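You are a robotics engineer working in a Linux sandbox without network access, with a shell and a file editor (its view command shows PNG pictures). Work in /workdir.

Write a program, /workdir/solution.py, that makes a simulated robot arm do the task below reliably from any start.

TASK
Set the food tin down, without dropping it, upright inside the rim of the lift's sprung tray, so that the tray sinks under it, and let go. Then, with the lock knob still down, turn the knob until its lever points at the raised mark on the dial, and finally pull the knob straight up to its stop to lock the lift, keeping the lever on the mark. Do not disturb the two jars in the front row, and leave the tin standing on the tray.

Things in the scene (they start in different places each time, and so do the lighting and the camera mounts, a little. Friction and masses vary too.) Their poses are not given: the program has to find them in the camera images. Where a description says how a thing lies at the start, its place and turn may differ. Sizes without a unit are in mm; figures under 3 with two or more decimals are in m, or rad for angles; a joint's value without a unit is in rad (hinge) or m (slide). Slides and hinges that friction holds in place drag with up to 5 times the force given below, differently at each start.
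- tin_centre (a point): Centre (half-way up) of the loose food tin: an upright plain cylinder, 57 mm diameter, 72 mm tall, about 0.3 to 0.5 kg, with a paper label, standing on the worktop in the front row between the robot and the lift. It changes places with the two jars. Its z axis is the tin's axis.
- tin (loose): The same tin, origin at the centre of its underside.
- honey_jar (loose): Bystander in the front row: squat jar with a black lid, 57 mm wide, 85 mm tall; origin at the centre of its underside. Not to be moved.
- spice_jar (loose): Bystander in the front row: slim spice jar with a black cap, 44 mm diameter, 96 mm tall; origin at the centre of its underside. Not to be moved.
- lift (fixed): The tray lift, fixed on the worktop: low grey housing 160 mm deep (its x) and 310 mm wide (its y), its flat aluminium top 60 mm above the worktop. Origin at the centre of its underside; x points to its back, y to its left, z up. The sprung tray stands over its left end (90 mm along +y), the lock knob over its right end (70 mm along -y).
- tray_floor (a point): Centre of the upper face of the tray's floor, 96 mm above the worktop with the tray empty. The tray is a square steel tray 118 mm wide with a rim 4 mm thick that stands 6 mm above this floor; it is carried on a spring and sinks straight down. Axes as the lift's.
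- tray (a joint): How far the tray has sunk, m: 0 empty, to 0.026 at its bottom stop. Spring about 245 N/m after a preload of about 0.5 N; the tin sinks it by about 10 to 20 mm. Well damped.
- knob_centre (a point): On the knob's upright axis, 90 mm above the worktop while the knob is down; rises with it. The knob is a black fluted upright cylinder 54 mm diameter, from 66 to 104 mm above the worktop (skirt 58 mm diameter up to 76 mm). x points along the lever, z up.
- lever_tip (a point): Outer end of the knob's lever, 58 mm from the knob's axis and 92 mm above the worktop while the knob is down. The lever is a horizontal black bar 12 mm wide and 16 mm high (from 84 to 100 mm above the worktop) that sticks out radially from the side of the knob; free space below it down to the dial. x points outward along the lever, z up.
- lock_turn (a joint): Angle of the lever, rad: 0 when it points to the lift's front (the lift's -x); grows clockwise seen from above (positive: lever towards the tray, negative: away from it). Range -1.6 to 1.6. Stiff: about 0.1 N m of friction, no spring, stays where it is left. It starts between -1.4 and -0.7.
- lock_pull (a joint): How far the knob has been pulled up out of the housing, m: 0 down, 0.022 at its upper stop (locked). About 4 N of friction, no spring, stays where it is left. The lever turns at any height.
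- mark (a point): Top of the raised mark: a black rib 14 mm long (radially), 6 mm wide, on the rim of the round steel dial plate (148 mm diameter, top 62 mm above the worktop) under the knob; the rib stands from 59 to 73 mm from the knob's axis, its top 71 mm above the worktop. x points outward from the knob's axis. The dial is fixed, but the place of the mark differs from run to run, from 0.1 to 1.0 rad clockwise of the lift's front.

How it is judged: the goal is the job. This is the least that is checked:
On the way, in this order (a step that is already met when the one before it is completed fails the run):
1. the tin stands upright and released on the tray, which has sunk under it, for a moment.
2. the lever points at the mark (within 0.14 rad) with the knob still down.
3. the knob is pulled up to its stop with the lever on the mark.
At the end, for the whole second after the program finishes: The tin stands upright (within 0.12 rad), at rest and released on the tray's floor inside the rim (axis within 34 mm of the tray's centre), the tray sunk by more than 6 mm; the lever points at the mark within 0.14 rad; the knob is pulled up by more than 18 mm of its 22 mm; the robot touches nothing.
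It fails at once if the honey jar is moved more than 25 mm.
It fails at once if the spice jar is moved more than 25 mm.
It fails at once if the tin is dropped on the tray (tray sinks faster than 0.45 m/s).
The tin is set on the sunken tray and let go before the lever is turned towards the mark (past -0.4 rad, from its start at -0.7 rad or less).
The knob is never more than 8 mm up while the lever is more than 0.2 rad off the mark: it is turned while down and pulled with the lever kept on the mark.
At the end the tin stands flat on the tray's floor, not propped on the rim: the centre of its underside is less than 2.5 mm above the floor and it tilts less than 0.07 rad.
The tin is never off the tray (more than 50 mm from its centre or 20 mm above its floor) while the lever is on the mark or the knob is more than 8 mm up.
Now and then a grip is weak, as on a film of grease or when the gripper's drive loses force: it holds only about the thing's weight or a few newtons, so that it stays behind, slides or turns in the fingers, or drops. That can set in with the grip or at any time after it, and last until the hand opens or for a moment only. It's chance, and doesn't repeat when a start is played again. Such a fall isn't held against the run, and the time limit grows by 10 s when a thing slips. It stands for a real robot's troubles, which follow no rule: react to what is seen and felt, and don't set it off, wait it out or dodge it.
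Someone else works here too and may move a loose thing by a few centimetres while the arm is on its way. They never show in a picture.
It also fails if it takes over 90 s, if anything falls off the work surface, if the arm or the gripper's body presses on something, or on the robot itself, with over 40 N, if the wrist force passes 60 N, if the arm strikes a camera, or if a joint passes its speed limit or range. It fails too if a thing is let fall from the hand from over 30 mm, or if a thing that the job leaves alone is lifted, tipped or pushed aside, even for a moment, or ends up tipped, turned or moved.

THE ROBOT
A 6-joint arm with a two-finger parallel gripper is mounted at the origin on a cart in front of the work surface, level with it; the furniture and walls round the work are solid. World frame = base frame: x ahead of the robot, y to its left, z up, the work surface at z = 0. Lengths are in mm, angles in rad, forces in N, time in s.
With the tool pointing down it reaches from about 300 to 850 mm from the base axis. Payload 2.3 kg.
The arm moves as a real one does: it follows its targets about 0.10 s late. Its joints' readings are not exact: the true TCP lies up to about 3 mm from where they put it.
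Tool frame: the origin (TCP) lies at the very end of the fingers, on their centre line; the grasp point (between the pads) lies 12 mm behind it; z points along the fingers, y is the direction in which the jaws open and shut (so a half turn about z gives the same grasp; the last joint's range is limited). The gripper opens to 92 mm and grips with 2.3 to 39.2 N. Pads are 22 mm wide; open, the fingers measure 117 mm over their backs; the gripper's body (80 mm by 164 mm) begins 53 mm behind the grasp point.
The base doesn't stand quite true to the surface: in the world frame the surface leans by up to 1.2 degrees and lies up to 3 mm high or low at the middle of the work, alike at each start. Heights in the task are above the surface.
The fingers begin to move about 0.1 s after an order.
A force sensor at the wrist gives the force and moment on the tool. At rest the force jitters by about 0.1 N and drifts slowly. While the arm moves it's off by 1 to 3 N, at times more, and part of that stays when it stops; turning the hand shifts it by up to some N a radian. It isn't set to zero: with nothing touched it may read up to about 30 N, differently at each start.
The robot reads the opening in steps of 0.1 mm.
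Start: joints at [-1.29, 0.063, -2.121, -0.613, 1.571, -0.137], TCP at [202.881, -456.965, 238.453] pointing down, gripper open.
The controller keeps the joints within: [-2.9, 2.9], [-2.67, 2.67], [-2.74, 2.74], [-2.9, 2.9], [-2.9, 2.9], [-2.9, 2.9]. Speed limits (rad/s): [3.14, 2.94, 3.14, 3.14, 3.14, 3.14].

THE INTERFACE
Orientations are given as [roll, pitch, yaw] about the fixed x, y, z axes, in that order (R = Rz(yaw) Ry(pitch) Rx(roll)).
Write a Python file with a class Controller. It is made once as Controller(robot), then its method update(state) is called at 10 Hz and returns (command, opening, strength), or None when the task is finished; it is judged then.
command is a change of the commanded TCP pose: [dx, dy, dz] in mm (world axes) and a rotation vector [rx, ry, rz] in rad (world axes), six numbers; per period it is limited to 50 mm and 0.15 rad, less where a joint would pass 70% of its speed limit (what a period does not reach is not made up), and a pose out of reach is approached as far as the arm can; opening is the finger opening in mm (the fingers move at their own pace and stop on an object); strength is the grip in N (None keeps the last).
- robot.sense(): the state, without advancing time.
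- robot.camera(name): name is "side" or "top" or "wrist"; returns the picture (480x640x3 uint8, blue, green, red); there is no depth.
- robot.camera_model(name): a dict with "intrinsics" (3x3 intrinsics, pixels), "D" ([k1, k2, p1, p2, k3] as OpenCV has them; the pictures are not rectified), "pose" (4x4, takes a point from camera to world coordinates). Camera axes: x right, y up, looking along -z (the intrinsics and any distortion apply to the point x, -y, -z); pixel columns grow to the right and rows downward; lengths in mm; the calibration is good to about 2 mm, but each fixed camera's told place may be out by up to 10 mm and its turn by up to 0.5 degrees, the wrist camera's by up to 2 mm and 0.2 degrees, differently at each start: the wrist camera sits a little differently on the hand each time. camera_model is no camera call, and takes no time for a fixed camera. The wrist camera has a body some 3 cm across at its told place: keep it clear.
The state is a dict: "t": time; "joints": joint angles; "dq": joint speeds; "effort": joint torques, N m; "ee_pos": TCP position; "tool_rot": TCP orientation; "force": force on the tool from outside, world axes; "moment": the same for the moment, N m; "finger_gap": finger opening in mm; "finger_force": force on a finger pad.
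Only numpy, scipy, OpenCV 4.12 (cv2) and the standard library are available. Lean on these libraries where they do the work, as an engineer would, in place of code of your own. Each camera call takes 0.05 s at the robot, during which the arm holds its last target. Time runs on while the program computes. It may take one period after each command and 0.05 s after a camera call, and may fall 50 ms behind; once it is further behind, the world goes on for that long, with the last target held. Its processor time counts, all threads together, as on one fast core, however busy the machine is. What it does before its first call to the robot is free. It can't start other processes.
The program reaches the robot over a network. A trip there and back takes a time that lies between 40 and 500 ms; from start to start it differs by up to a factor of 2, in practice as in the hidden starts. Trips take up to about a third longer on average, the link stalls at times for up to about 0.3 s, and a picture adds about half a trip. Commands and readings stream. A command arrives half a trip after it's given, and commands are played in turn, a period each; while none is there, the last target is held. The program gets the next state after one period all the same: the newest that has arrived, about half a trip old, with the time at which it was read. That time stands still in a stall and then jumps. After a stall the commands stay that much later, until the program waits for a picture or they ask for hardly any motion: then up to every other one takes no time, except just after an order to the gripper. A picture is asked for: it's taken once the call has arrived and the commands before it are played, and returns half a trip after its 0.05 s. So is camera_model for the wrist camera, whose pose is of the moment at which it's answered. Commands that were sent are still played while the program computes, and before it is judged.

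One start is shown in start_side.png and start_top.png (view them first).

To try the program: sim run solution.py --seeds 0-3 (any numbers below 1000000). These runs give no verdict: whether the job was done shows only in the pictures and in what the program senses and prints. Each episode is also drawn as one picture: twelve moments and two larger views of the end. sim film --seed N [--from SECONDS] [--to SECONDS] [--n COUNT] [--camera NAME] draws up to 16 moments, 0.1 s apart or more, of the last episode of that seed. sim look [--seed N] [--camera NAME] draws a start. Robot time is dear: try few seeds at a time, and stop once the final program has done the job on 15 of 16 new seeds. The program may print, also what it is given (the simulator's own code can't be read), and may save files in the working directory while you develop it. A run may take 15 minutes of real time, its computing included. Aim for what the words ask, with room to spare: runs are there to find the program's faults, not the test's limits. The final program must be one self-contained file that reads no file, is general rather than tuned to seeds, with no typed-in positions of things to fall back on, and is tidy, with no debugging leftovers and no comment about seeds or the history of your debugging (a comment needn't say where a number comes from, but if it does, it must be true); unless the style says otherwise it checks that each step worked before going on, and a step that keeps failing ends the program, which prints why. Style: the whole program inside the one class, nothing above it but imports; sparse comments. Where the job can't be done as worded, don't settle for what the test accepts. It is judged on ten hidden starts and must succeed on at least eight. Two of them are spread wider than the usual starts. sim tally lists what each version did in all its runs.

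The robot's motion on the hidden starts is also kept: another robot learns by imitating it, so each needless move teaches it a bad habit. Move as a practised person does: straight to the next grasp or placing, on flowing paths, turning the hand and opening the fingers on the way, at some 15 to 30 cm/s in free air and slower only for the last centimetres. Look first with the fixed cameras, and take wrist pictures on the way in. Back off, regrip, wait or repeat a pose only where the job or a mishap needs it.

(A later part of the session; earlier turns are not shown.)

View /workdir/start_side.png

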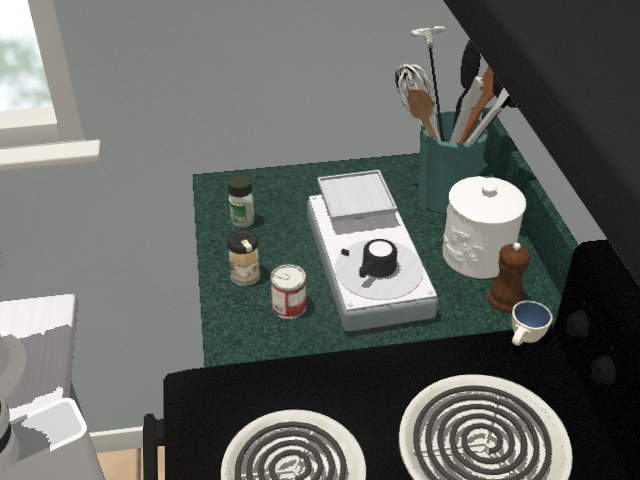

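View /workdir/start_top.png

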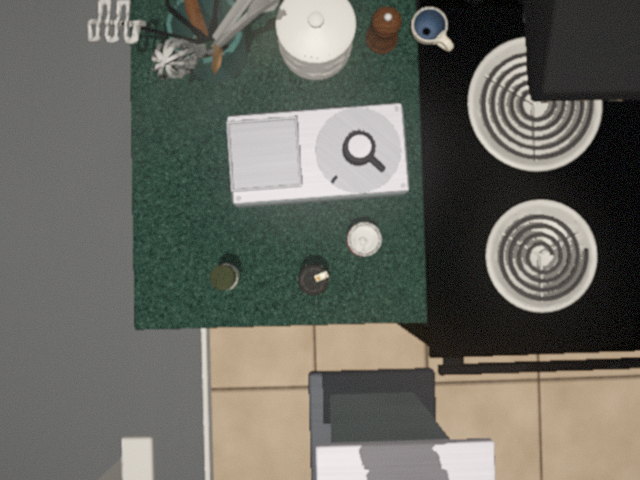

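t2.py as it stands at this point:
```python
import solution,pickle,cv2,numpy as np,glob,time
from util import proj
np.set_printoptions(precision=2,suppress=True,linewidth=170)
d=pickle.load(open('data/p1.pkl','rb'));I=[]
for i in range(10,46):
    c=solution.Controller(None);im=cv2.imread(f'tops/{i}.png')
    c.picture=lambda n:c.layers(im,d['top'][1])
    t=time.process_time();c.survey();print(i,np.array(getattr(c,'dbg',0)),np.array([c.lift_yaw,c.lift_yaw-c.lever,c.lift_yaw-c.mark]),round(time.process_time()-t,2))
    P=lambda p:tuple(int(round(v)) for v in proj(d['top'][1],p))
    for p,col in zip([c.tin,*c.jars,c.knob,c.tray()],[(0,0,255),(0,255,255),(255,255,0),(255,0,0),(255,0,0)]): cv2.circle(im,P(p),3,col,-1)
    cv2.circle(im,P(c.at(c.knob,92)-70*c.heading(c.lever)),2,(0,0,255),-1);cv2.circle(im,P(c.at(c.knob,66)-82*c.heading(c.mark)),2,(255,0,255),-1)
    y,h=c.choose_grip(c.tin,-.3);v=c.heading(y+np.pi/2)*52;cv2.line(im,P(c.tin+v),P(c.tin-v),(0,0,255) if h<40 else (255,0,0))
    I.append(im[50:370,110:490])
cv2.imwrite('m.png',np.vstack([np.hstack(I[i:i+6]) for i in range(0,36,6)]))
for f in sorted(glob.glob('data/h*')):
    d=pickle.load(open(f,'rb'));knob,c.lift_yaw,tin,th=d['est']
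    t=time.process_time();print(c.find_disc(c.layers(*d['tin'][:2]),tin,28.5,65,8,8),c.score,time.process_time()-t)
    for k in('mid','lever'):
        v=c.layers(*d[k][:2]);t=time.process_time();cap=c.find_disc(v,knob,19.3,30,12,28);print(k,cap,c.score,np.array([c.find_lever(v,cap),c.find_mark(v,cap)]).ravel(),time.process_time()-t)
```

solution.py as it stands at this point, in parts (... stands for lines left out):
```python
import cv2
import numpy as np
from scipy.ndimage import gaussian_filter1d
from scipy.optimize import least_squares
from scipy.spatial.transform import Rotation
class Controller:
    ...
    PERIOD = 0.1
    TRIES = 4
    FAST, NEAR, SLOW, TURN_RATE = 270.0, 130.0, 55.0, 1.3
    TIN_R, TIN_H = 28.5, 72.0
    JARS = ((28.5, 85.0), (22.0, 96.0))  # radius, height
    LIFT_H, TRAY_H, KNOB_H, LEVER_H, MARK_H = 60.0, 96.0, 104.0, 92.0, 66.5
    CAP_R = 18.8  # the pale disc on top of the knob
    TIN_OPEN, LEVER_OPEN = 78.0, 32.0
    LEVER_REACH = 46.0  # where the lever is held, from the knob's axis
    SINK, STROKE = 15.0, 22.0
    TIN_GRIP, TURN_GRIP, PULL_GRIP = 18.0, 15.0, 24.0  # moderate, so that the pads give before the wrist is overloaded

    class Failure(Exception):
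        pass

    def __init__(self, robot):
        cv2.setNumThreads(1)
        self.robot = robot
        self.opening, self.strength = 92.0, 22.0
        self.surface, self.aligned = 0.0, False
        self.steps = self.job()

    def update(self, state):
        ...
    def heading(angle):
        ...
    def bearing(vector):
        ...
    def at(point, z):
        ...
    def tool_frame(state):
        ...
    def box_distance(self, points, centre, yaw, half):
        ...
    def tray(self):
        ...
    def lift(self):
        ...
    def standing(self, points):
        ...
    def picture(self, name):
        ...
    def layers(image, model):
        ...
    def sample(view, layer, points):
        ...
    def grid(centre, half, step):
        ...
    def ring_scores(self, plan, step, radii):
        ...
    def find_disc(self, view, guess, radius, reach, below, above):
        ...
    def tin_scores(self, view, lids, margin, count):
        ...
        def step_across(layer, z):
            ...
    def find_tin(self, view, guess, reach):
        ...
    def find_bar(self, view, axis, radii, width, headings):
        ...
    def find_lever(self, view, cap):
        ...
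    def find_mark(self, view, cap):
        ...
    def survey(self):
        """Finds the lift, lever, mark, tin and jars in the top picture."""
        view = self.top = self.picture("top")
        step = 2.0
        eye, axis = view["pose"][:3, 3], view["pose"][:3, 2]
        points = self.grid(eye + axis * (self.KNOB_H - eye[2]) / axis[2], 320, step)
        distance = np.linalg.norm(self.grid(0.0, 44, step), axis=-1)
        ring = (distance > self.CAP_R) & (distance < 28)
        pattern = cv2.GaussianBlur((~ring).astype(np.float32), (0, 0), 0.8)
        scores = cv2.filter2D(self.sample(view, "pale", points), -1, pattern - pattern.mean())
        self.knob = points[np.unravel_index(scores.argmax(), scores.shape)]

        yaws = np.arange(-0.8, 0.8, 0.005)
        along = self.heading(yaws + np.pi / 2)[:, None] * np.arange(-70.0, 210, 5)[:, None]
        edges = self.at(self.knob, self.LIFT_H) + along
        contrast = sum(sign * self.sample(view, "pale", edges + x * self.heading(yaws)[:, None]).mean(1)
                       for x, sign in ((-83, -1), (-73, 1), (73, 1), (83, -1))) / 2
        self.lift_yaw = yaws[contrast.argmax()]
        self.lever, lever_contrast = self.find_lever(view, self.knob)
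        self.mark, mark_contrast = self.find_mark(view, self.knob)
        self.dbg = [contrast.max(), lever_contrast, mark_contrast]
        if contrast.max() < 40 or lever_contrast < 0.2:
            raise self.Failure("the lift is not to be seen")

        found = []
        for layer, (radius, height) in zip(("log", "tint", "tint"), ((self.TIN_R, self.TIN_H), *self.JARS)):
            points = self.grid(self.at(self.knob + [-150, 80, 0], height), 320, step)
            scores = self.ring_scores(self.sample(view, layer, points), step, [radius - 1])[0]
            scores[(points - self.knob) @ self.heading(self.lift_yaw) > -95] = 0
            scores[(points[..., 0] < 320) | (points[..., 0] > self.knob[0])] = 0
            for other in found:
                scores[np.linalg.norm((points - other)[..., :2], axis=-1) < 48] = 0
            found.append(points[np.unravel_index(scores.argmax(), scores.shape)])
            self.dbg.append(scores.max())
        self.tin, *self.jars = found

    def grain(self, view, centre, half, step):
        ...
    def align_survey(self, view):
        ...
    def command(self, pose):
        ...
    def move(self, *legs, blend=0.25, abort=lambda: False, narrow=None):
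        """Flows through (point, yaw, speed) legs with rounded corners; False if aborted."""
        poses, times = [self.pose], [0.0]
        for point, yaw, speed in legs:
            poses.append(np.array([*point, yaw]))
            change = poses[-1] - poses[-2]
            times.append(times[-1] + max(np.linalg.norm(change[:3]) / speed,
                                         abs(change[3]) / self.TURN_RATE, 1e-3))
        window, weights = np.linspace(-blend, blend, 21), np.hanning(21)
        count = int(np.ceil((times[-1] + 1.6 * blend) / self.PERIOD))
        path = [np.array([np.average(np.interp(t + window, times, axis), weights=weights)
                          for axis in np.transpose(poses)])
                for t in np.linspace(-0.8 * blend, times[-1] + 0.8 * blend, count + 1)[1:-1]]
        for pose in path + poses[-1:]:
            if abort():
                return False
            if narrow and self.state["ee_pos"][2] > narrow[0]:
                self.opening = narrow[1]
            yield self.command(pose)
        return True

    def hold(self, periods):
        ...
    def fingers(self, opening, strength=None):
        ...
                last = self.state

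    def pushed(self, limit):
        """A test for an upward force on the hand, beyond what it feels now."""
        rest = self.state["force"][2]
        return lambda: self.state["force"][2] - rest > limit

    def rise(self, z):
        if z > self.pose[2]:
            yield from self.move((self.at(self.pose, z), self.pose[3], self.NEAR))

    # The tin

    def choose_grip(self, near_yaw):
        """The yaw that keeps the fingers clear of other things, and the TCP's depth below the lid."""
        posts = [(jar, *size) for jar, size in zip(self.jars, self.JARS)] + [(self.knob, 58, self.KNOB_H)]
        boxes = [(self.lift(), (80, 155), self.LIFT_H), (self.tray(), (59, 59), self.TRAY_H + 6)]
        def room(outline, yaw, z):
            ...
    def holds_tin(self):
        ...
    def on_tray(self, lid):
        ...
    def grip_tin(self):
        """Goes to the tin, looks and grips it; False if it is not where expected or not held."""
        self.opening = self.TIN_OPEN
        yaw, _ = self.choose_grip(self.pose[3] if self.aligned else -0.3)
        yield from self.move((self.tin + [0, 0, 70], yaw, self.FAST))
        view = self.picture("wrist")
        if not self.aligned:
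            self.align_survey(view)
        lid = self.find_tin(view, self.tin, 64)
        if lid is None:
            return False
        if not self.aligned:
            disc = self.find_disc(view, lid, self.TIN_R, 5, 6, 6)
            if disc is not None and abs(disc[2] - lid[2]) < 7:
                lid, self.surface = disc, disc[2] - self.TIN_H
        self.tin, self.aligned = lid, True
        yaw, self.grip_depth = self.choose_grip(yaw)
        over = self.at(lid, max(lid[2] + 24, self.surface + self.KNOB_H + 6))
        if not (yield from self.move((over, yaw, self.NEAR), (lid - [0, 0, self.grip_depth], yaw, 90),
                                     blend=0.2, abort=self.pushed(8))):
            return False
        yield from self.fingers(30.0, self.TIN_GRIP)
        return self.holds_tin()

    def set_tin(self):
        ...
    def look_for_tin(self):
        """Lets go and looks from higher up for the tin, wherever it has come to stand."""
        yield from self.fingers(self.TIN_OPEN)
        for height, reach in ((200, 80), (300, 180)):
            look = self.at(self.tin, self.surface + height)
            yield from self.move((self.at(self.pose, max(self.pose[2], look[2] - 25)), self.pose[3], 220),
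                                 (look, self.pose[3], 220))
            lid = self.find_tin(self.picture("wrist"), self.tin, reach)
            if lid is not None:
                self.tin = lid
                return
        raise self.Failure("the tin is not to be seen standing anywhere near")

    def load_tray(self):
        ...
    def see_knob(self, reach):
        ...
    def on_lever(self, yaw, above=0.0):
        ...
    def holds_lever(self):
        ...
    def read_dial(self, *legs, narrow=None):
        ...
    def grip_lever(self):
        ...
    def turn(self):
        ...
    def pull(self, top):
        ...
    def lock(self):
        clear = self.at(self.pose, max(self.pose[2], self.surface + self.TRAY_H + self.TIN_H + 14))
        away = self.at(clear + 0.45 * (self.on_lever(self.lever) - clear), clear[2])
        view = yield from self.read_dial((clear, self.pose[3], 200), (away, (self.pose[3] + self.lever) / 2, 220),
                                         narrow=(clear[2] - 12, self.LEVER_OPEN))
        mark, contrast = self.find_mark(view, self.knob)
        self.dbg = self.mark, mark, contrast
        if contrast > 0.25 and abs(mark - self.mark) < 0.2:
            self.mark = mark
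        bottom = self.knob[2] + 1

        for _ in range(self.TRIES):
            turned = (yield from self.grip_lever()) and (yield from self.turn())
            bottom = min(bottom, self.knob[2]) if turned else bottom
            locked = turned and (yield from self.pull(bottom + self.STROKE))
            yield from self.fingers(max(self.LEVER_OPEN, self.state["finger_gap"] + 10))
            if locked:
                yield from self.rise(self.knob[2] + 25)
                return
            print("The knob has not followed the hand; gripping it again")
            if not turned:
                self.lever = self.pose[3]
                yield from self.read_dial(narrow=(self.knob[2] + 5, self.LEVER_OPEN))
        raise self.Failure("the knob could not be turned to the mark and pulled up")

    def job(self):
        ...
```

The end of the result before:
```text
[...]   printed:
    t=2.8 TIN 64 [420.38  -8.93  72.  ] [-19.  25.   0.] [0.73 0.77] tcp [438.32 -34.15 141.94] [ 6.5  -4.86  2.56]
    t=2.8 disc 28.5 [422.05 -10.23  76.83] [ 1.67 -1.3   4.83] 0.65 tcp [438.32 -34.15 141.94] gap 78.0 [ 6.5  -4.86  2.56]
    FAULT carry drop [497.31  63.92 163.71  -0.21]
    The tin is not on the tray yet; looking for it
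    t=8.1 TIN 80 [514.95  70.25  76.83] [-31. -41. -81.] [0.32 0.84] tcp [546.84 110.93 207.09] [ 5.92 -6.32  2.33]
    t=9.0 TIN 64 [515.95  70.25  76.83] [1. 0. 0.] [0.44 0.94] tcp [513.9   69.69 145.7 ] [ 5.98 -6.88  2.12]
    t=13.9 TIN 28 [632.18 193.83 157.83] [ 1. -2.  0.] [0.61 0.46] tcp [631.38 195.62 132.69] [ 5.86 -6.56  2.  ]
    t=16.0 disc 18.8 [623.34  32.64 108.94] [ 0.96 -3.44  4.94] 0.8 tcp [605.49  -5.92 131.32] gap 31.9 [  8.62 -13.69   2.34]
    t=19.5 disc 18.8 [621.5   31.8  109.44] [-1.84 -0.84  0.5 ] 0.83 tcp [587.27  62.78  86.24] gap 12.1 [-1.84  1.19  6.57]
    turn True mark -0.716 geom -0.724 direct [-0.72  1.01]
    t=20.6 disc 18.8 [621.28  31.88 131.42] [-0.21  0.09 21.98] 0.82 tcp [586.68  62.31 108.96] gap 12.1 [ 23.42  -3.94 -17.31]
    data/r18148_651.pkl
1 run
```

```bash
cd /workdir; sim film --seed 19 --from 5.5 --to 9 --n 12; sim film --seed 18 --from 16.5 --to 23 --n 12 --camera wrist
```

View /workdir/m_19.png

```text
picture: /workdir/pics/part_0_19.png
picture: /workdir/pics/part_1_18.png
```

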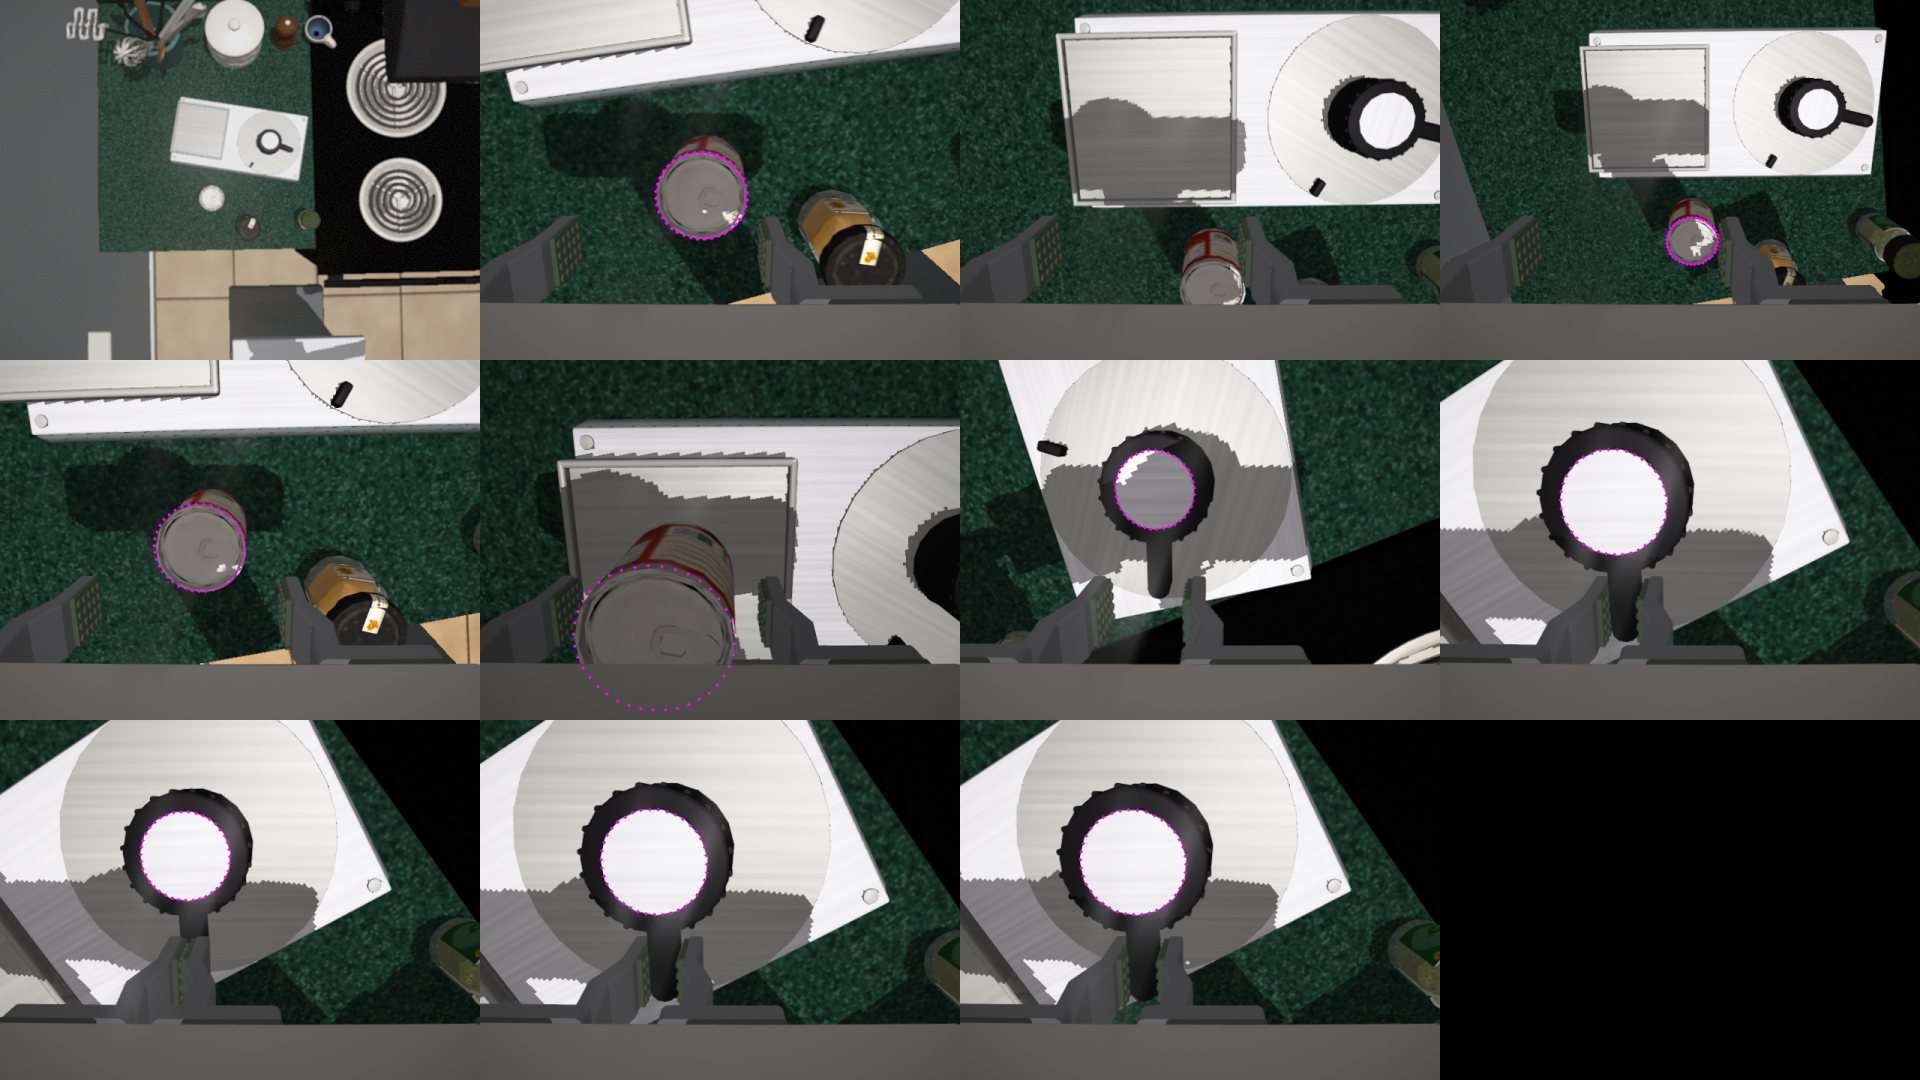

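```bash
cd /workdir; python3 - <<'E'
import re
s=open('solution.py').read()
s=re.sub(r"\n +self\.(dbg|score)[ .][^\n]*","",s)
def rep(a,b):
    global s
    assert a in s,a
    s=s.replace(a,b)
rep("""        if contrast.max() < 40 or lever_contrast < 0.2:
            raise self.Failure("the lift is not to be seen")""","""        if contrast.max() < 40 or min(lever_contrast, mark_contrast) < 0.15:
            raise self.Failure("the lift with its lever and mark is not to be seen")""")
rep("""            scores[(points - self.knob) @ self.heading(self.lift_yaw) > -95] = 0
            scores[(points[..., 0] < 320) | (points[..., 0] > self.knob[0])] = 0
""","""            scores[self.box_distance(points, self.lift(), self.lift_yaw, (80, 155)) < 15] = 0
            scores[(points[..., 0] < self.LEAST_REACH) | (points[..., 0] > self.knob[0])] = 0
""")
rep("self.grid(self.at(self.knob + [-150, 80, 0], height), 320, step)","self.grid(self.at(self.lift(), height), 320, step)")
rep("    TRIES = 4\n","    TRIES = 4\n    LEAST_REACH = 300.0\n")
rep("(21, 21)","(12, 12)")
rep("""        yaw, _ = self.choose_grip(self.pose[3] if self.aligned else -0.3)""","""        first, self.aligned = not self.aligned, True
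        yaw, _ = self.choose_grip((self.pose[3] + 3 * self.lift_yaw) / 4 if first else self.pose[3])""")
rep("""        if not self.aligned:
            self.align_survey(view)""","""        if first:
            self.align_survey(view)""")
rep("""        if not self.aligned:
            disc""","""        if first:
            disc""")
rep("self.tin, self.aligned = lid, True","self.tin = lid")
rep("""                yield from self.rise(self.knob[2] + 25)
""","""                yield from self.move((self.at(self.pose, self.knob[2] + 15), self.pose[3], self.NEAR))
                print(f"Locked: lever {self.lever - self.mark:+.2f} rad off the mark, "
                      f"knob {self.knob[2] - bottom:.1f} mm up")
""")
rep("""    def rise(self, z):
        if z > self.pose[2]:
            yield from self.move((self.at(self.pose, z), self.pose[3], self.NEAR))

""","")
rep('''        """Flows through (point, yaw, speed) legs with rounded corners; False if aborted."""''','''        """Flows through (point, yaw, speed) legs with rounded corners; False if aborted.

        narrow is (height, opening): the fingers take that opening once the hand is above that height.
        """''')
rep("self.opening, self.strength = 92.0, 22.0","self.opening, self.strength = 92.0, self.TIN_GRIP")
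rep("""    TIN_GRIP, TURN_GRIP, PULL_GRIP = 18.0, 15.0, 24.0  # moderate, so that the pads give before the wrist is overloaded
""","""    # Moderate grips, so that the pads slide before the wrist is overloaded.
    TIN_GRIP, TURN_GRIP, PULL_GRIP = 18.0, 15.0, 24.0
""")
open('solution.py','w').write(s)
E
cat > t6.py <<'E'
import pickle,cv2,numpy as np,glob
src=open('solution.py').read()
src=src.replace("        yaws = np.arange(-0.8","        self.m=[scores.max(),scores[np.linalg.norm(points-self.knob,axis=-1)>30].max()]\n        yaws = np.arange(-0.8")
src=src.replace("        self.tin, *self.jars","            self.m+=[scores.max(),scores[np.linalg.norm(points-found[-1],axis=-1)>30].max()]\n        self.tin, *self.jars")
exec(src);np.set_printoptions(precision=2,suppress=True,linewidth=170)
d=pickle.load(open('data/p1.pkl','rb'))
L=[(cv2.imread(f),d['top'][1]) for f in sorted(glob.glob('tops/*'))]+[pickle.load(open(f,'rb'))['pics'][0][:2] for f in glob.glob('data/r*')]
for im,m in L:
    c=Controller(None);c.picture=lambda n:c.layers(im,m);c.survey();print(np.array(c.m),c.tin[:2].round(),[j[:2].round().tolist() for j in c.jars])
E
python3 t6.py; cat solution.py
```

```text
[26401.05 16708.19     0.74     0.39     0.65     0.39     0.51     0.31] [498. 235.] [[436.0, 299.0], [462.0, 41.0]]
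[29089.42 15332.35     0.72     0.53     0.67     0.39     0.57     0.33] [379. 307.] [[381.0, -1.0], [367.0, 145.0]]
[30554.17 15433.42     0.78     0.36     0.69     0.43     0.58     0.33] [512. 215.] [[420.0, 87.0], [508.0, 117.0]]
[22413.71 11497.16     0.72     0.43     0.63     0.28     0.33     0.3 ] [426. 114.] [[418.0, 298.0], [440.0, -22.0]]
[27574.12 15040.65     0.74     0.49     0.69     0.45     0.53     0.37] [435. 171.] [[431.0, 305.0], [425.0, 13.0]]
[21672.82 12433.89     0.71     0.31     0.63     0.44     0.47     0.31] [422. 142.] [[452.0, 258.0], [414.0, 24.0]]
[29778.11 15384.87     0.78     0.46     0.53     0.52     0.56     0.32] [454. 155.] [[412.0, -15.0], [448.0, 255.0]]
[21917.58 13713.8      0.71     0.36     0.65     0.53     0.46     0.29] [404. 203.] [[442.0, 89.0], [430.0, 5.0]]
[28279.18 11265.38     0.76     0.4      0.68     0.5      0.55     0.33] [386. 105.] [[398.0, 287.0], [434.0, 23.0]]
[29108.67 13610.29     0.73     0.51     0.64     0.29     0.42     0.32] [466. 207.] [[396.0, 125.0], [414.0, -1.0]]
[27269.25 14012.47     0.72     0.49     0.68     0.38     0.6      0.38] [422.  -5.] [[416.0, 297.0], [412.0, 135.0]]
[20527.03 10326.37     0.78     0.26     0.6      0.34     0.43     0.31] [395.  -1.] [[385.0, 151.0], [387.0, 331.0]]
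[30069.39 12458.36     0.78     0.51     0.7      0.3      0.4      0.32] [375. 119.] [[397.0, 245.0], [387.0, -13.0]]
[28489.11 19078.47     0.75     0.62     0.68     0.31     0.41     0.33] [421. 231.] [[465.0, 151.0], [411.0, 9.0]]
[28812.78 12249.31     0.74     0.43     0.7      0.54     0.53     0.32] [414. -18.] [[434.0, 98.0], [438.0, 262.0]]
[21227.01 13052.73     0.74     0.36     0.64     0.33     0.37     0.32] [442. 147.] [[414.0, 293.0], [432.0, 27.0]]
[24198.43 13896.2      0.75     0.49     0.65     0.29     0.38     0.32] [439. 241.] [[401.0, 77.0], [419.0, -7.0]]
[29795.14 13569.53     0.78     0.39     0.69     0.41     0.61     0.32] [460. 183.] [[442.0, 43.0], [418.0, 119.0]]
[28266.69 14792.46     0.74     0.43     0.7      0.44     0.5      0.24] [526. 352.] [[410.0, 124.0], [416.0, 42.0]]
[30944.25 15203.58     0.76     0.46     0.71     0.5      0.53     0.33] [412. 133.] [[416.0, 277.0], [412.0, 17.0]]
[26635.29 11969.76     0.77     0.45     0.64     0.36     0.53     0.33] [417. -11.] [[433.0, 287.0], [421.0, 81.0]]
[25353.15 11647.64     0.78     0.51     0.42     0.42     0.51     0.3 ] [391. 191.] [[419.0, -5.0], [399.0, 273.0]]
[30553.74 13314.43     0.76     0.4      0.71     0.49     0.57     0.33] [426. 247.] [[440.0, 401.0], [430.0, 33.0]]
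[27506.47 12496.47     0.77     0.47     0.7      0.45     0.57     0.33] [458. 267.] [[386.0, 107.0], [390.0, 15.0]]
[22911.28 13418.55     0.69     0.45     0.56     0.3      0.36     0.31] [394. 197.] [[408.0, 323.0], [426.0, -13.0]]
[21763.03 11881.08     0.71     0.35     0.55     0.34     0.47     0.31] [449. 191.] [[407.0, 7.0], [409.0, 279.0]]
[25358.55 11509.94     0.73     0.36     0.65     0.4      0.57     0.31] [412. 359.] [[406.0, 19.0], [408.0, 121.0]]
[28412.95 18505.19     0.77     0.46     0.58     0.45     0.59     0.33] [468. 148.] [[400.0, -6.0], [396.0, 232.0]]
[24970.12 11921.03     0.73     0.37     0.53     0.4      0.5      0.31] [418. 126.] [[402.0, -18.0], [388.0, 242.0]]
[31122.39 15621.03     0.77     0.4      0.69     0.46     0.55     0.32] [490.  89.] [[408.0, 271.0], [428.0, -5.0]]
[23760.46 14098.7      0.51     0.41     0.45     0.42     0.53     0.31] [498. 373.] [[402.0, -31.0], [408.0, 103.0]]
[23559.35 10837.78     0.73     0.35     0.7      0.3      0.6      0.32] [387.  -9.] [[395.0, 259.0], [403.0, 155.0]]
[22571.   10428.85     0.73     0.41     0.63     0.33     0.49     0.31] [382.  48.] [[382.0, 236.0], [442.0, 114.0]]
[26789.96 16246.26     0.76     0.49     0.69     0.3      0.42     0.31] [477. 203.] [[421.0, 325.0], [427.0, -15.0]]
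[26822.89 12342.44     0.75     0.43     0.69     0.35     0.61     0.32] [424. -10.] [[400.0, 262.0], [440.0, 124.0]]
[25808.08 14137.48     0.71     0.4      0.71     0.37     0.59     0.33] [390.  -3.] [[410.0, 275.0], [404.0, 111.0]]
[22184.74 11485.38     0.71     0.43     0.62     0.29     0.32     0.3 ] [442. 126.] [[434.0, 310.0], [456.0, -10.0]]
[26733.95 14124.82     0.7      0.48     0.68     0.41     0.57     0.37] [439. -34.] [[431.0, 276.0], [429.0, 110.0]]
[29158.34 15134.       0.72     0.56     0.67     0.4      0.58     0.33] [408. 304.] [[418.0, -4.0], [400.0, 142.0]]
[22184.74 11485.38     0.71     0.43     0.62     0.29     0.32     0.3 ] [442. 126.] [[434.0, 310.0], [456.0, -10.0]]
[26872.03 14999.23     0.74     0.48     0.68     0.45     0.54     0.35] [472. 179.] [[468.0, 313.0], [462.0, 21.0]]
[25572.7  16367.49     0.71     0.39     0.65     0.41     0.46     0.31] [515. 218.] [[453.0, 284.0], [477.0, 20.0]]
[29350.11 15085.87     0.75     0.44     0.53     0.53     0.38     0.32] [463. 150.] [[449.0, 254.0], [425.0, -12.0]]
[21830.22 13727.1      0.71     0.37     0.65     0.53     0.44     0.28] [406. 211.] [[444.0, 97.0], [432.0, 15.0]]
[21562.54 12448.88     0.71     0.37     0.63     0.44     0.48     0.3 ] [442. 148.] [[472.0, 264.0], [436.0, 32.0]]
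[28583.3  13640.49     0.71     0.53     0.64     0.29     0.42     0.3 ] [496. 212.] [[426.0, 126.0], [444.0, -2.0]]
[27002.08 15660.84     0.73     0.46     0.7      0.41     0.62     0.33] [442.  51.] [[444.0, 295.0], [450.0, 143.0]]
[28612.42 11047.73     0.75     0.43     0.67     0.53     0.52     0.32] [411. 117.] [[421.0, 303.0], [461.0, 35.0]]
[29699.45 15265.69     0.75     0.37     0.69     0.48     0.55     0.24] [532. 214.] [[444.0, 78.0], [534.0, 114.0]]
import cv2
import numpy as np
from scipy.ndimage import gaussian_filter1d
from scipy.optimize import least_squares
from scipy.spatial.transform import Rotation


class Controller:
    """Stands the tin on the tray, turns the knob by its lever to the mark, and pulls it up.

    Hand poses are [x, y, z, yaw] with the tool pointing down. The steps are generators that
    yield one command per period.
    """

    PERIOD = 0.1
    TRIES = 4
    LEAST_REACH = 300.0
    FAST, NEAR, SLOW, TURN_RATE = 270.0, 130.0, 55.0, 1.3
    TIN_R, TIN_H = 28.5, 72.0
    JARS = ((28.5, 85.0), (22.0, 96.0))  # radius, height
    LIFT_H, TRAY_H, KNOB_H, LEVER_H, MARK_H = 60.0, 96.0, 104.0, 92.0, 66.5
    CAP_R = 18.8  # the pale disc on top of the knob
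    TIN_OPEN, LEVER_OPEN = 78.0, 32.0
    LEVER_REACH = 46.0  # where the lever is held, from the knob's axis
    SINK, STROKE = 15.0, 22.0
    # Moderate grips, so that the pads slide before the wrist is overloaded.
    TIN_GRIP, TURN_GRIP, PULL_GRIP = 18.0, 15.0, 24.0

    class Failure(Exception):
        pass

    def __init__(self, robot):
        cv2.setNumThreads(1)
        self.robot = robot
        self.opening, self.strength = 92.0, self.TIN_GRIP
        self.surface, self.aligned = 0.0, False
        self.steps = self.job()

    def update(self, state):
        self.state = state
        try:
            return next(self.steps, None)
        except self.Failure as why:
            print("Giving up:", why)
            return None

    # Geometry

    @staticmethod
    def heading(angle):
        return np.stack([np.cos(angle), np.sin(angle), np.zeros_like(angle)], -1)

    @staticmethod
    def bearing(vector):
        return np.arctan2(vector[1], vector[0])

    @staticmethod
    def at(point, z):
        return np.array([point[0], point[1], z])

    @staticmethod
    def tool_frame(state):
        frame = np.eye(4)
        frame[:3, :3] = Rotation.from_euler("xyz", state["tool_rot"]).as_matrix()
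        frame[:3, 3] = state["ee_pos"]
        return frame

    def box_distance(self, points, centre, yaw, half):
        axes = self.heading(np.array([yaw, yaw + np.pi / 2]))
        over = np.abs((points - centre) @ axes.T) - half
        return np.linalg.norm(np.maximum(over, 0), axis=-1) + np.minimum(over.max(-1), 0)

    def tray(self):
        return self.knob + 160 * self.heading(self.lift_yaw + np.pi / 2)

    def lift(self):
        return self.knob + 70 * self.heading(self.lift_yaw + np.pi / 2)

    def standing(self, points):
        """Where the lid is when the tin stands at each of these places."""
        support = np.select([self.box_distance(points, self.tray(), self.lift_yaw, (59, 59)) < 0,
                             self.box_distance(points, self.lift(), self.lift_yaw, (80, 155)) < 0],
                            [self.TRAY_H - self.SINK, self.LIFT_H], 0.0)
        return np.column_stack([points[:, :2], self.surface + support + self.TIN_H])

    # Vision

    def picture(self, name):
        image = self.robot.camera(name)
        self.state = self.robot.sense()
        if name == "wrist":
            model = dict(self.wrist, pose=self.tool_frame(self.state) @ self.mount)
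        else:
            model = self.robot.camera_model(name)
        return self.layers(image, model)

    @staticmethod
    def layers(image, model):
        blue, green, red = cv2.split(image.astype(np.float32))
        pale = cv2.min(blue, cv2.min(green, red))
        warm = np.clip((red - blue) / (red + blue + 10) / 0.35, 0, 1)
        return dict(model, pale=pale, log=cv2.log(pale + 10), green=green, tint=(red - green) / 30, warm=warm)

    @staticmethod
    def sample(view, layer, points):
        local = (points - view["pose"][:3, 3]) @ view["pose"][:3, :3]
        flat = local[..., :2] / local[..., 2:] * [-1, 1]
        flat *= 1 + view["D"][0] * np.minimum((flat * flat).sum(-1, keepdims=True), 2)
        k = view["intrinsics"]
        pixels = (flat * np.diag(k)[:2] + k[:2, 2]).astype(np.float32)
        values = cv2.remap(view[layer], pixels.reshape(-1, *pixels.shape[-2:]), None,
                           cv2.INTER_LINEAR, borderMode=cv2.BORDER_REPLICATE)
        return values.reshape(pixels.shape[:-1])

    @staticmethod
    def grid(centre, half, step):
        ticks = np.arange(-round(half / step), round(half / step) + 1) * step
        return centre + np.stack(np.meshgrid(ticks, ticks, [0.0], indexing="ij"), -1)[:, :, 0]

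    def ring_scores(self, plan, step, radii):
        """For each radius, how well each pixel is ringed by an edge that is brighter inside."""
        slope = np.array(np.gradient(cv2.GaussianBlur(plan, (0, 0), 1.0)))
        slope /= np.hypot(*slope) + 0.08
        offsets = self.grid(0.0, max(radii) + 3 * step, step)
        distance = np.linalg.norm(offsets, axis=-1) + 1e-6
        scores = []
        for radius in radii:
            ring = np.exp(-((distance - radius) / step) ** 2)
            ring /= -ring.sum() * distance
            scores.append(sum(cv2.filter2D(slope[i], -1, ring * offsets[..., i]) for i in (0, 1)))
        return np.array(scores)

    def find_disc(self, view, guess, radius, reach, below, above):
        """Centre of a pale level disc near the guess, its height from its size; None if unseen."""
        eye = view["pose"][:3, 3]
        depth = eye[2] - guess[2]
        radii = np.arange(radius * depth / (depth + below), radius * depth / (depth - above) + 0.5, 0.8)
        step = 1.0
        points = self.grid(guess, reach + radii[-1] + 4, step)
        scores = self.ring_scores(self.sample(view, "log", points), step, radii)
        scores[:, np.linalg.norm(points - guess, axis=-1) > reach] = 0
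        best, *cell = np.unravel_index(scores.argmax(), scores.shape)
        if scores.max() < 0.45:
            return None
        centre, size = points[tuple(cell)], radii[best]

        spokes = self.heading(np.linspace(0, 2 * np.pi, 120, endpoint=False))
        along = size + np.arange(-3, 3, 0.1)
        profile = self.sample(view, "pale", centre + spokes[:, None] * along[:, None])
        fall = -gaussian_filter1d(profile, 4, axis=1, order=1, mode="nearest")
        clear = fall.max(1) > 0.03 * profile.max(1)
        if clear.sum() < 30:
            return None
        edge = (centre + spokes * along[fall.argmax(1), None])[clear, :2]
        x, y, size = least_squares(lambda c: np.linalg.norm(edge - c[:2], axis=1) - c[2],
                                   [*centre[:2], size], loss="cauchy", f_scale=0.4).x
        return eye + (np.array([x, y, guess[2]]) - eye) * radius / size

    def tin_scores(self, view, lids, margin, count):
        """How well upright tins with these lid centres explain the label's borders and the lid's edge."""
        spokes = self.heading(np.linspace(0, 2 * np.pi, count, endpoint=False))

        def step_across(layer, z):
            inner, outer = (self.sample(view, layer, lids[:, None] + (spokes * (self.TIN_R + m) + [0, 0, z]))
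                            for m in (-margin, margin))
            return inner - outer

        facing = np.clip(((view["pose"][:3, 3] - lids) @ spokes.T - self.TIN_R) / 15, 0, 1)
        label = facing * (step_across("warm", 2 - self.TIN_H) - step_across("warm", -2))
        edge = np.tanh(step_across("log", 0) / 0.6)
        return label.sum(1) / np.maximum(2 * facing.sum(1), count / 3), np.maximum(edge, -edge / 2).mean(1)

    def find_tin(self, view, guess, reach):
        """Centre of the lid of the tin, standing on worktop, lift or tray near the guess; None if unseen."""
        for half, step, margin, count in ((reach, 4.0, 3.0, 24), (5, 1.0, 1.5, 60)):
            lids = self.standing(self.grid(guess, half, step).reshape(-1, 3))
            label, edge = self.tin_scores(view, lids, margin, count)
            best = (label + edge).argmax()
            guess = lids[best]
        return guess if label[best] > 0.2 and label[best] + edge[best] > 0.65 else None

    def find_bar(self, view, axis, radii, width, headings):
        """Heading and contrast of a black bar that lies along a radius of the knob."""
        points = axis + self.heading(headings)[:, None] * radii[:, None]
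        shade = self.sample(view, "log", points).mean(1)
        half = width / 2 / radii.mean() / abs(headings[1] - headings[0])
        shade = gaussian_filter1d(shade, half / 2)
        index = np.arange(len(shade))
        flanks = [np.interp(index + side * 2.5 * half, index, shade) for side in (-1, 1)]
        contrast = np.minimum(*flanks) - shade
        peak = contrast.argmax()
        dark = np.maximum(contrast[peak] / 2 + shade[peak] - shade, 0) * (abs(index - peak) < 2 * half)
        return np.average(headings, weights=dark + 1e-9), contrast[peak]

    def find_lever(self, view, cap):
        """Direction from the lever's tip to the knob, which is the yaw of a hand holding it."""
        axis = cap + [0, 0, self.LEVER_H - self.KNOB_H]
        headings = self.lift_yaw + np.pi + np.arange(-1.4, 1.9, 0.01)
        heading, contrast = self.find_bar(view, axis, np.arange(34.0, 48), 12, headings)
        return heading - np.pi, contrast

    def find_mark(self, view, cap):
        axis = cap + [0, 0, self.MARK_H - self.KNOB_H]
< truncated lines 253-258 >
...Finds the lift, lever, mark, tin and jars in the top picture."""
        view = self.top = self.picture("top")
        step = 2.0
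        eye, axis = view["pose"][:3, 3], view["pose"][:3, 2]
        points = self.grid(eye + axis * (self.KNOB_H - eye[2]) / axis[2], 320, step)
        distance = np.linalg.norm(self.grid(0.0, 44, step), axis=-1)
        ring = (distance > self.CAP_R) & (distance < 28)
        pattern = cv2.GaussianBlur((~ring).astype(np.float32), (0, 0), 0.8)
        scores = cv2.filter2D(self.sample(view, "pale", points), -1, pattern - pattern.mean())
        self.knob = points[np.unravel_index(scores.argmax(), scores.shape)]

        yaws = np.arange(-0.8, 0.8, 0.005)
        along = self.heading(yaws + np.pi / 2)[:, None] * np.arange(-70.0, 210, 5)[:, None]
        edges = self.at(self.knob, self.LIFT_H) + along
        contrast = sum(sign * self.sample(view, "pale", edges + x * self.heading(yaws)[:, None]).mean(1)
                       for x, sign in ((-83, -1), (-73, 1), (73, 1), (83, -1))) / 2
        self.lift_yaw = yaws[contrast.argmax()]
        self.lever, lever_contrast = self.find_lever(view, self.knob)
        self.mark, mark_contrast = self.find_mark(view, self.knob)
        if contrast.max() < 40 or min(lever_contrast, mark_contrast) < 0.15:
            raise self.Failure("the lift with its lever and mark is not to be seen")

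        found = []
        for layer, (radius, height) in zip(("log", "tint", "tint"), ((self.TIN_R, self.TIN_H), *self.JARS)):
            points = self.grid(self.at(self.lift(), height), 320, step)
            scores = self.ring_scores(self.sample(view, layer, points), step, [radius - 1])[0]
            scores[self.box_distance(points, self.lift(), self.lift_yaw, (80, 155)) < 15] = 0
            scores[(points[..., 0] < self.LEAST_REACH) | (points[..., 0] > self.knob[0])] = 0
            for other in found:
                scores[np.linalg.norm((points - other)[..., :2], axis=-1) < 48] = 0
            found.append(points[np.unravel_index(scores.argmax(), scores.shape)])
        self.tin, *self.jars = found

    def grain(self, view, centre, half, step):
        points = self.grid(centre, half, step)
        green, tint = (cv2.GaussianBlur(self.sample(view, layer, points), (0, 0), 0.8)
                       for layer in ("green", "tint"))
        worktop = cv2.erode((tint * 30 < -0.1 * green).astype(np.uint8), np.ones((5, 5)))
        level = np.log(green + 5)
        return np.clip(level - cv2.GaussianBlur(level, (0, 0), 3), -0.15, 0.15) * worktop

    def align_survey(self, view):
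        """Removes the top camera's error by matching the worktop's grain with a wrist picture."""
        centre, step = self.at(self.pose, 0.0), 1.5
        scores = cv2.matchTemplate(self.grain(self.top, centre, 180, step),
                                   self.grain(view, centre, 150, step), cv2.TM_CCORR_NORMED)
        shift = -self.grid(0.0, 30, step)[np.unravel_index(scores.argmax(), scores.shape)]
        if scores.max() > 5 * scores.std():
            self.knob = self.knob + shift
            self.jars = [jar + shift for jar in self.jars]

    # Motion

    def command(self, pose):
        change, self.pose = pose - self.pose, pose
        return [*change[:3], 0.0, 0.0, change[3]], self.opening, self.strength

    def move(self, *legs, blend=0.25, abort=lambda: False, narrow=None):
        """Flows through (point, yaw, speed) legs with rounded corners; False if aborted.

        narrow is (height, opening): the fingers take that opening once the hand is above that height.
        """
        poses, times = [self.pose], [0.0]
        for point, yaw, speed in legs:
            poses.append(np.array([*point, yaw]))
            change = poses[-1] - poses[-2]
            times.append(times[-1] + max(np.linalg.norm(change[:3]) / speed,
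                                         abs(change[3]) / self.TURN_RATE, 1e-3))
        window, weights = np.linspace(-blend, blend, 21), np.hanning(21)
        count = int(np.ceil((times[-1] + 1.6 * blend) / self.PERIOD))
        path = [np.array([np.average(np.interp(t + window, times, axis), weights=weights)
                          for axis in np.transpose(poses)])
                for t in np.linspace(-0.8 * blend, times[-1] + 0.8 * blend, count + 1)[1:-1]]
        for pose in path + poses[-1:]:
            if abort():
                return False
            if narrow and self.state["ee_pos"][2] > narrow[0]:
                self.opening = narrow[1]
            yield self.command(pose)
        return True

    def hold(self, periods):
        for _ in range(periods):
            yield self.command(self.pose)

    def fingers(self, opening, strength=None):
        """Works the fingers on the spot until they have moved and come to rest."""
        self.opening, self.strength = opening, strength or self.strength
        first = last = self.state
        for _ in range(15):
            yield self.command(self.pose)
            gap = self.state["finger_gap"]
            if self.state["t"] > last["t"]:
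                resting = abs(gap - last["finger_gap"]) < 0.5 and abs(gap - first["finger_gap"]) > 2
                if resting or abs(gap - opening) < 4:
                    return
                last = self.state

    def pushed(self, limit):
        """A test for an upward force on the hand, beyond what it feels now."""
        rest = self.state["force"][2]
        return lambda: self.state["force"][2] - rest > limit

    # The tin

    def choose_grip(self, near_yaw):
        """The yaw that keeps the fingers clear of other things, and the TCP's depth below the lid."""
        posts = [(jar, *size) for jar, size in zip(self.jars, self.JARS)] + [(self.knob, 58, self.KNOB_H)]
        boxes = [(self.lift(), (80, 155), self.LIFT_H), (self.tray(), (59, 59), self.TRAY_H + 6)]

        def room(outline, yaw, z):
            points = self.tin + outline @ self.heading(np.array([yaw, yaw + np.pi / 2]))
            gaps = [np.linalg.norm((points - centre)[:, :2], axis=1).min() - radius
                    for centre, radius, top in posts if top > z - 10]
            gaps += [self.box_distance(points, centre, self.lift_yaw, half).min()
                     for centre, half, top in boxes if top > z - 10]
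            return min(gaps + [25])

        fingers = np.array([(x, side * (self.TIN_OPEN / 2 + y))
                            for x in (-11, 0, 11) for y in (0, 13) for side in (-1, 1)])
        body = np.array([(x, y) for x in np.linspace(-40, 40, 5) for y in np.linspace(-82, 82, 9)])
        tips = self.tin[2] - self.surface - 36
        yaw = max(np.arange(-1.9, 1.6, 0.05), key=lambda y: room(fingers, y, tips) - 4 * abs(y - near_yaw))
        return yaw, 36.0 if min(room(body, yaw, tips + 65), room(fingers, yaw, tips)) > 10 else 26.0

    def holds_tin(self):
        return abs(self.state["finger_gap"] - 2 * self.TIN_R) < 5

    def on_tray(self, lid):
        return self.box_distance(lid, self.tray(), self.lift_yaw, (12, 12)) < 0

    def grip_tin(self):
        """Goes to the tin, looks and grips it; False if it is not where expected or not held."""
        self.opening = self.TIN_OPEN
        first, self.aligned = not self.aligned, True
        yaw, _ = self.choose_grip((self.pose[3] + 3 * self.lift_yaw) / 4 if first else self.pose[3])
        yield from self.move((self.tin + [0, 0, 70], yaw, self.FAST))
        view = self.picture("wrist")
        if first:
            self.align_survey(view)
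        lid = self.find_tin(view, self.tin, 64)
        if lid is None:
            return False
        if first:
            disc = self.find_disc(view, lid, self.TIN_R, 5, 6, 6)
            if disc is not None and abs(disc[2] - lid[2]) < 7:
                lid, self.surface = disc, disc[2] - self.TIN_H
        self.tin = lid
        yaw, self.grip_depth = self.choose_grip(yaw)
        over = self.at(lid, max(lid[2] + 24, self.surface + self.KNOB_H + 6))
        if not (yield from self.move((over, yaw, self.NEAR), (lid - [0, 0, self.grip_depth], yaw, 90),
                                     blend=0.2, abort=self.pushed(8))):
            return False
        yield from self.fingers(30.0, self.TIN_GRIP)
        return self.holds_tin()

    def set_tin(self):
        """Carries the tin to the tray and lets it go; False unless it is then seen standing there."""
        seated = self.standing(self.tray()[None])[0]
        down = seated - [0, 0, self.grip_depth]
        touch = down + [0, 0, self.SINK + 8]
        over = touch + [0, 0, 24]
        pushed = self.pushed(10)
        yield from self.move((self.at(self.pose, over[2] - 8), self.pose[3], 220), (over, self.lift_yaw, 220),
                             (touch, self.lift_yaw, 100), (down, self.lift_yaw, self.SLOW),
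                             blend=0.3, abort=lambda: pushed() or not self.holds_tin())
        self.tin = self.at(self.state["ee_pos"], seated[2])
        if not (self.holds_tin() and self.on_tray(self.pose[:3])):
            return False
        yield from self.fingers(self.TIN_OPEN)
        lid = self.find_tin(self.picture("wrist"), seated, 28)
        return lid is not None and self.on_tray(lid)

    def look_for_tin(self):
        """Lets go and looks from higher up for the tin, wherever it has come to stand."""
        yield from self.fingers(self.TIN_OPEN)
        for height, reach in ((200, 80), (300, 180)):
            look = self.at(self.tin, self.surface + height)
            yield from self.move((self.at(self.pose, max(self.pose[2], look[2] - 25)), self.pose[3], 220),
                                 (look, self.pose[3], 220))
            lid = self.find_tin(self.picture("wrist"), self.tin, reach)
            if lid is not None:
                self.tin = lid
                return
        raise self.Failure("the tin is not to be seen standing anywhere near")

    def load_tray(self):
        for _ in range(self.TRIES):
            if (yield from self.grip_tin()) and (yield from self.set_tin()):
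                return
            print("The tin is not on the tray yet; looking for it")
            yield from self.look_for_tin()
            if self.on_tray(self.tin):
                return
        raise self.Failure("the tin could not be set on the tray")

    # The knob

    def see_knob(self, reach):
        view = self.picture("wrist")
        cap = self.find_disc(view, self.knob, self.CAP_R, reach, 10, 26)
        if cap is None:
            raise self.Failure("the knob is not to be seen")
        self.knob = cap
        return view

    def on_lever(self, yaw, above=0.0):
        return self.knob - self.LEVER_REACH * self.heading(yaw) + [0, 0, above - 23]

    def holds_lever(self):
        return 9 < self.state["finger_gap"] < 17

    def read_dial(self, *legs, narrow=None):
        """Goes by way of the legs to just above the lever and measures the knob and lever."""
        yield from self.move(*legs, (self.on_lever(self.lever, 48), self.lever, 220), narrow=narrow)
        yield from self.hold(1)
        view = self.see_knob(30)
        self.lever, contrast = self.find_lever(view, self.knob)
        if contrast < 0.2:
            raise self.Failure("the lever is not to be seen")
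        return view

    def grip_lever(self):
        legs = [(self.on_lever(self.lever, 32), self.lever, self.NEAR), (self.on_lever(self.lever), self.lever, 80)]
        if self.pose[2] < legs[0][0][2]:
            del legs[0]
        if not (yield from self.move(*legs, blend=0.2, abort=self.pushed(8))):
            return False
        yield from self.fingers(0.0, self.TURN_GRIP)
        return self.holds_lever()

    def turn(self):
        """Swings the held lever round the knob's axis until it is seen to point at the mark."""
        for _ in range(3):
            swing = self.mark - self.lever
            if abs(swing) > 0.03:
                arm, yaw = self.pose[:3] - self.knob, self.pose[3]
                legs = [(self.knob + Rotation.from_euler("z", a).apply(arm), yaw + a, self.NEAR)
                        for a in np.linspace(0, swing, 25)[1:]]
                if not (yield from self.move(*legs, abort=lambda: self.state["finger_gap"] > 24)):
                    return False
            seen, _ = self.find_lever(self.see_knob(15), self.knob)
            if not self.holds_lever():
                return False
            felt = self.bearing(self.knob - self.state["ee_pos"])
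            self.lever = seen if abs(seen - felt) < 0.08 else felt
            if abs(self.lever - self.mark) < 0.06:
                return True
        return False

    def pull(self, top):
        """Pulls the knob up until its cap is seen at the top; the give of arm and pads is added."""
        self.strength = self.PULL_GRIP
        for give in (1.7, 1.0):
            target = self.at(self.state["ee_pos"], self.pose[2] + top - self.knob[2] + give)
            yield from self.move((target, self.pose[3], 40), blend=0.2)
            self.see_knob(15)
            if not 0.7 < top - self.knob[2] < 4:
                break
        return top - self.knob[2] < 1.8

    def lock(self):
        clear = self.at(self.pose, max(self.pose[2], self.surface + self.TRAY_H + self.TIN_H + 14))
        away = self.at(clear + 0.45 * (self.on_lever(self.lever) - clear), clear[2])
        view = yield from self.read_dial((clear, self.pose[3], 200), (away, (self.pose[3] + self.lever) / 2, 220),
                                         narrow=(clear[2] - 12, self.LEVER_OPEN))
        mark, contrast = self.find_mark(view, self.knob)
        if contrast > 0.25 and abs(mark - self.mark) < 0.2:
            self.mark = mark
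        bottom = self.knob[2] + 1

        for _ in range(self.TRIES):
            turned = (yield from self.grip_lever()) and (yield from self.turn())
            bottom = min(bottom, self.knob[2]) if turned else bottom
            locked = turned and (yield from self.pull(bottom + self.STROKE))
            yield from self.fingers(max(self.LEVER_OPEN, self.state["finger_gap"] + 10))
            if locked:
                yield from self.move((self.at(self.pose, self.knob[2] + 15), self.pose[3], self.NEAR))
                print(f"Locked: lever {self.lever - self.mark:+.2f} rad off the mark, "
                      f"knob {self.knob[2] - bottom:.1f} mm up")
                return
            print("The knob has not followed the hand; gripping it again")
            if not turned:
                self.lever = self.pose[3]
                yield from self.read_dial(narrow=(self.knob[2] + 5, self.LEVER_OPEN))
        raise self.Failure("the knob could not be turned to the mark and pulled up")

    def job(self):
        self.pose = np.array([*self.state["ee_pos"], self.state["tool_rot"][2]])
        self.wrist = self.robot.camera_model("wrist")
        self.mount = np.linalg.inv(self.tool_frame(self.state)) @ self.wrist["pose"]
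        self.survey()
        yield from self.load_tray()
        yield from self.lock()
```

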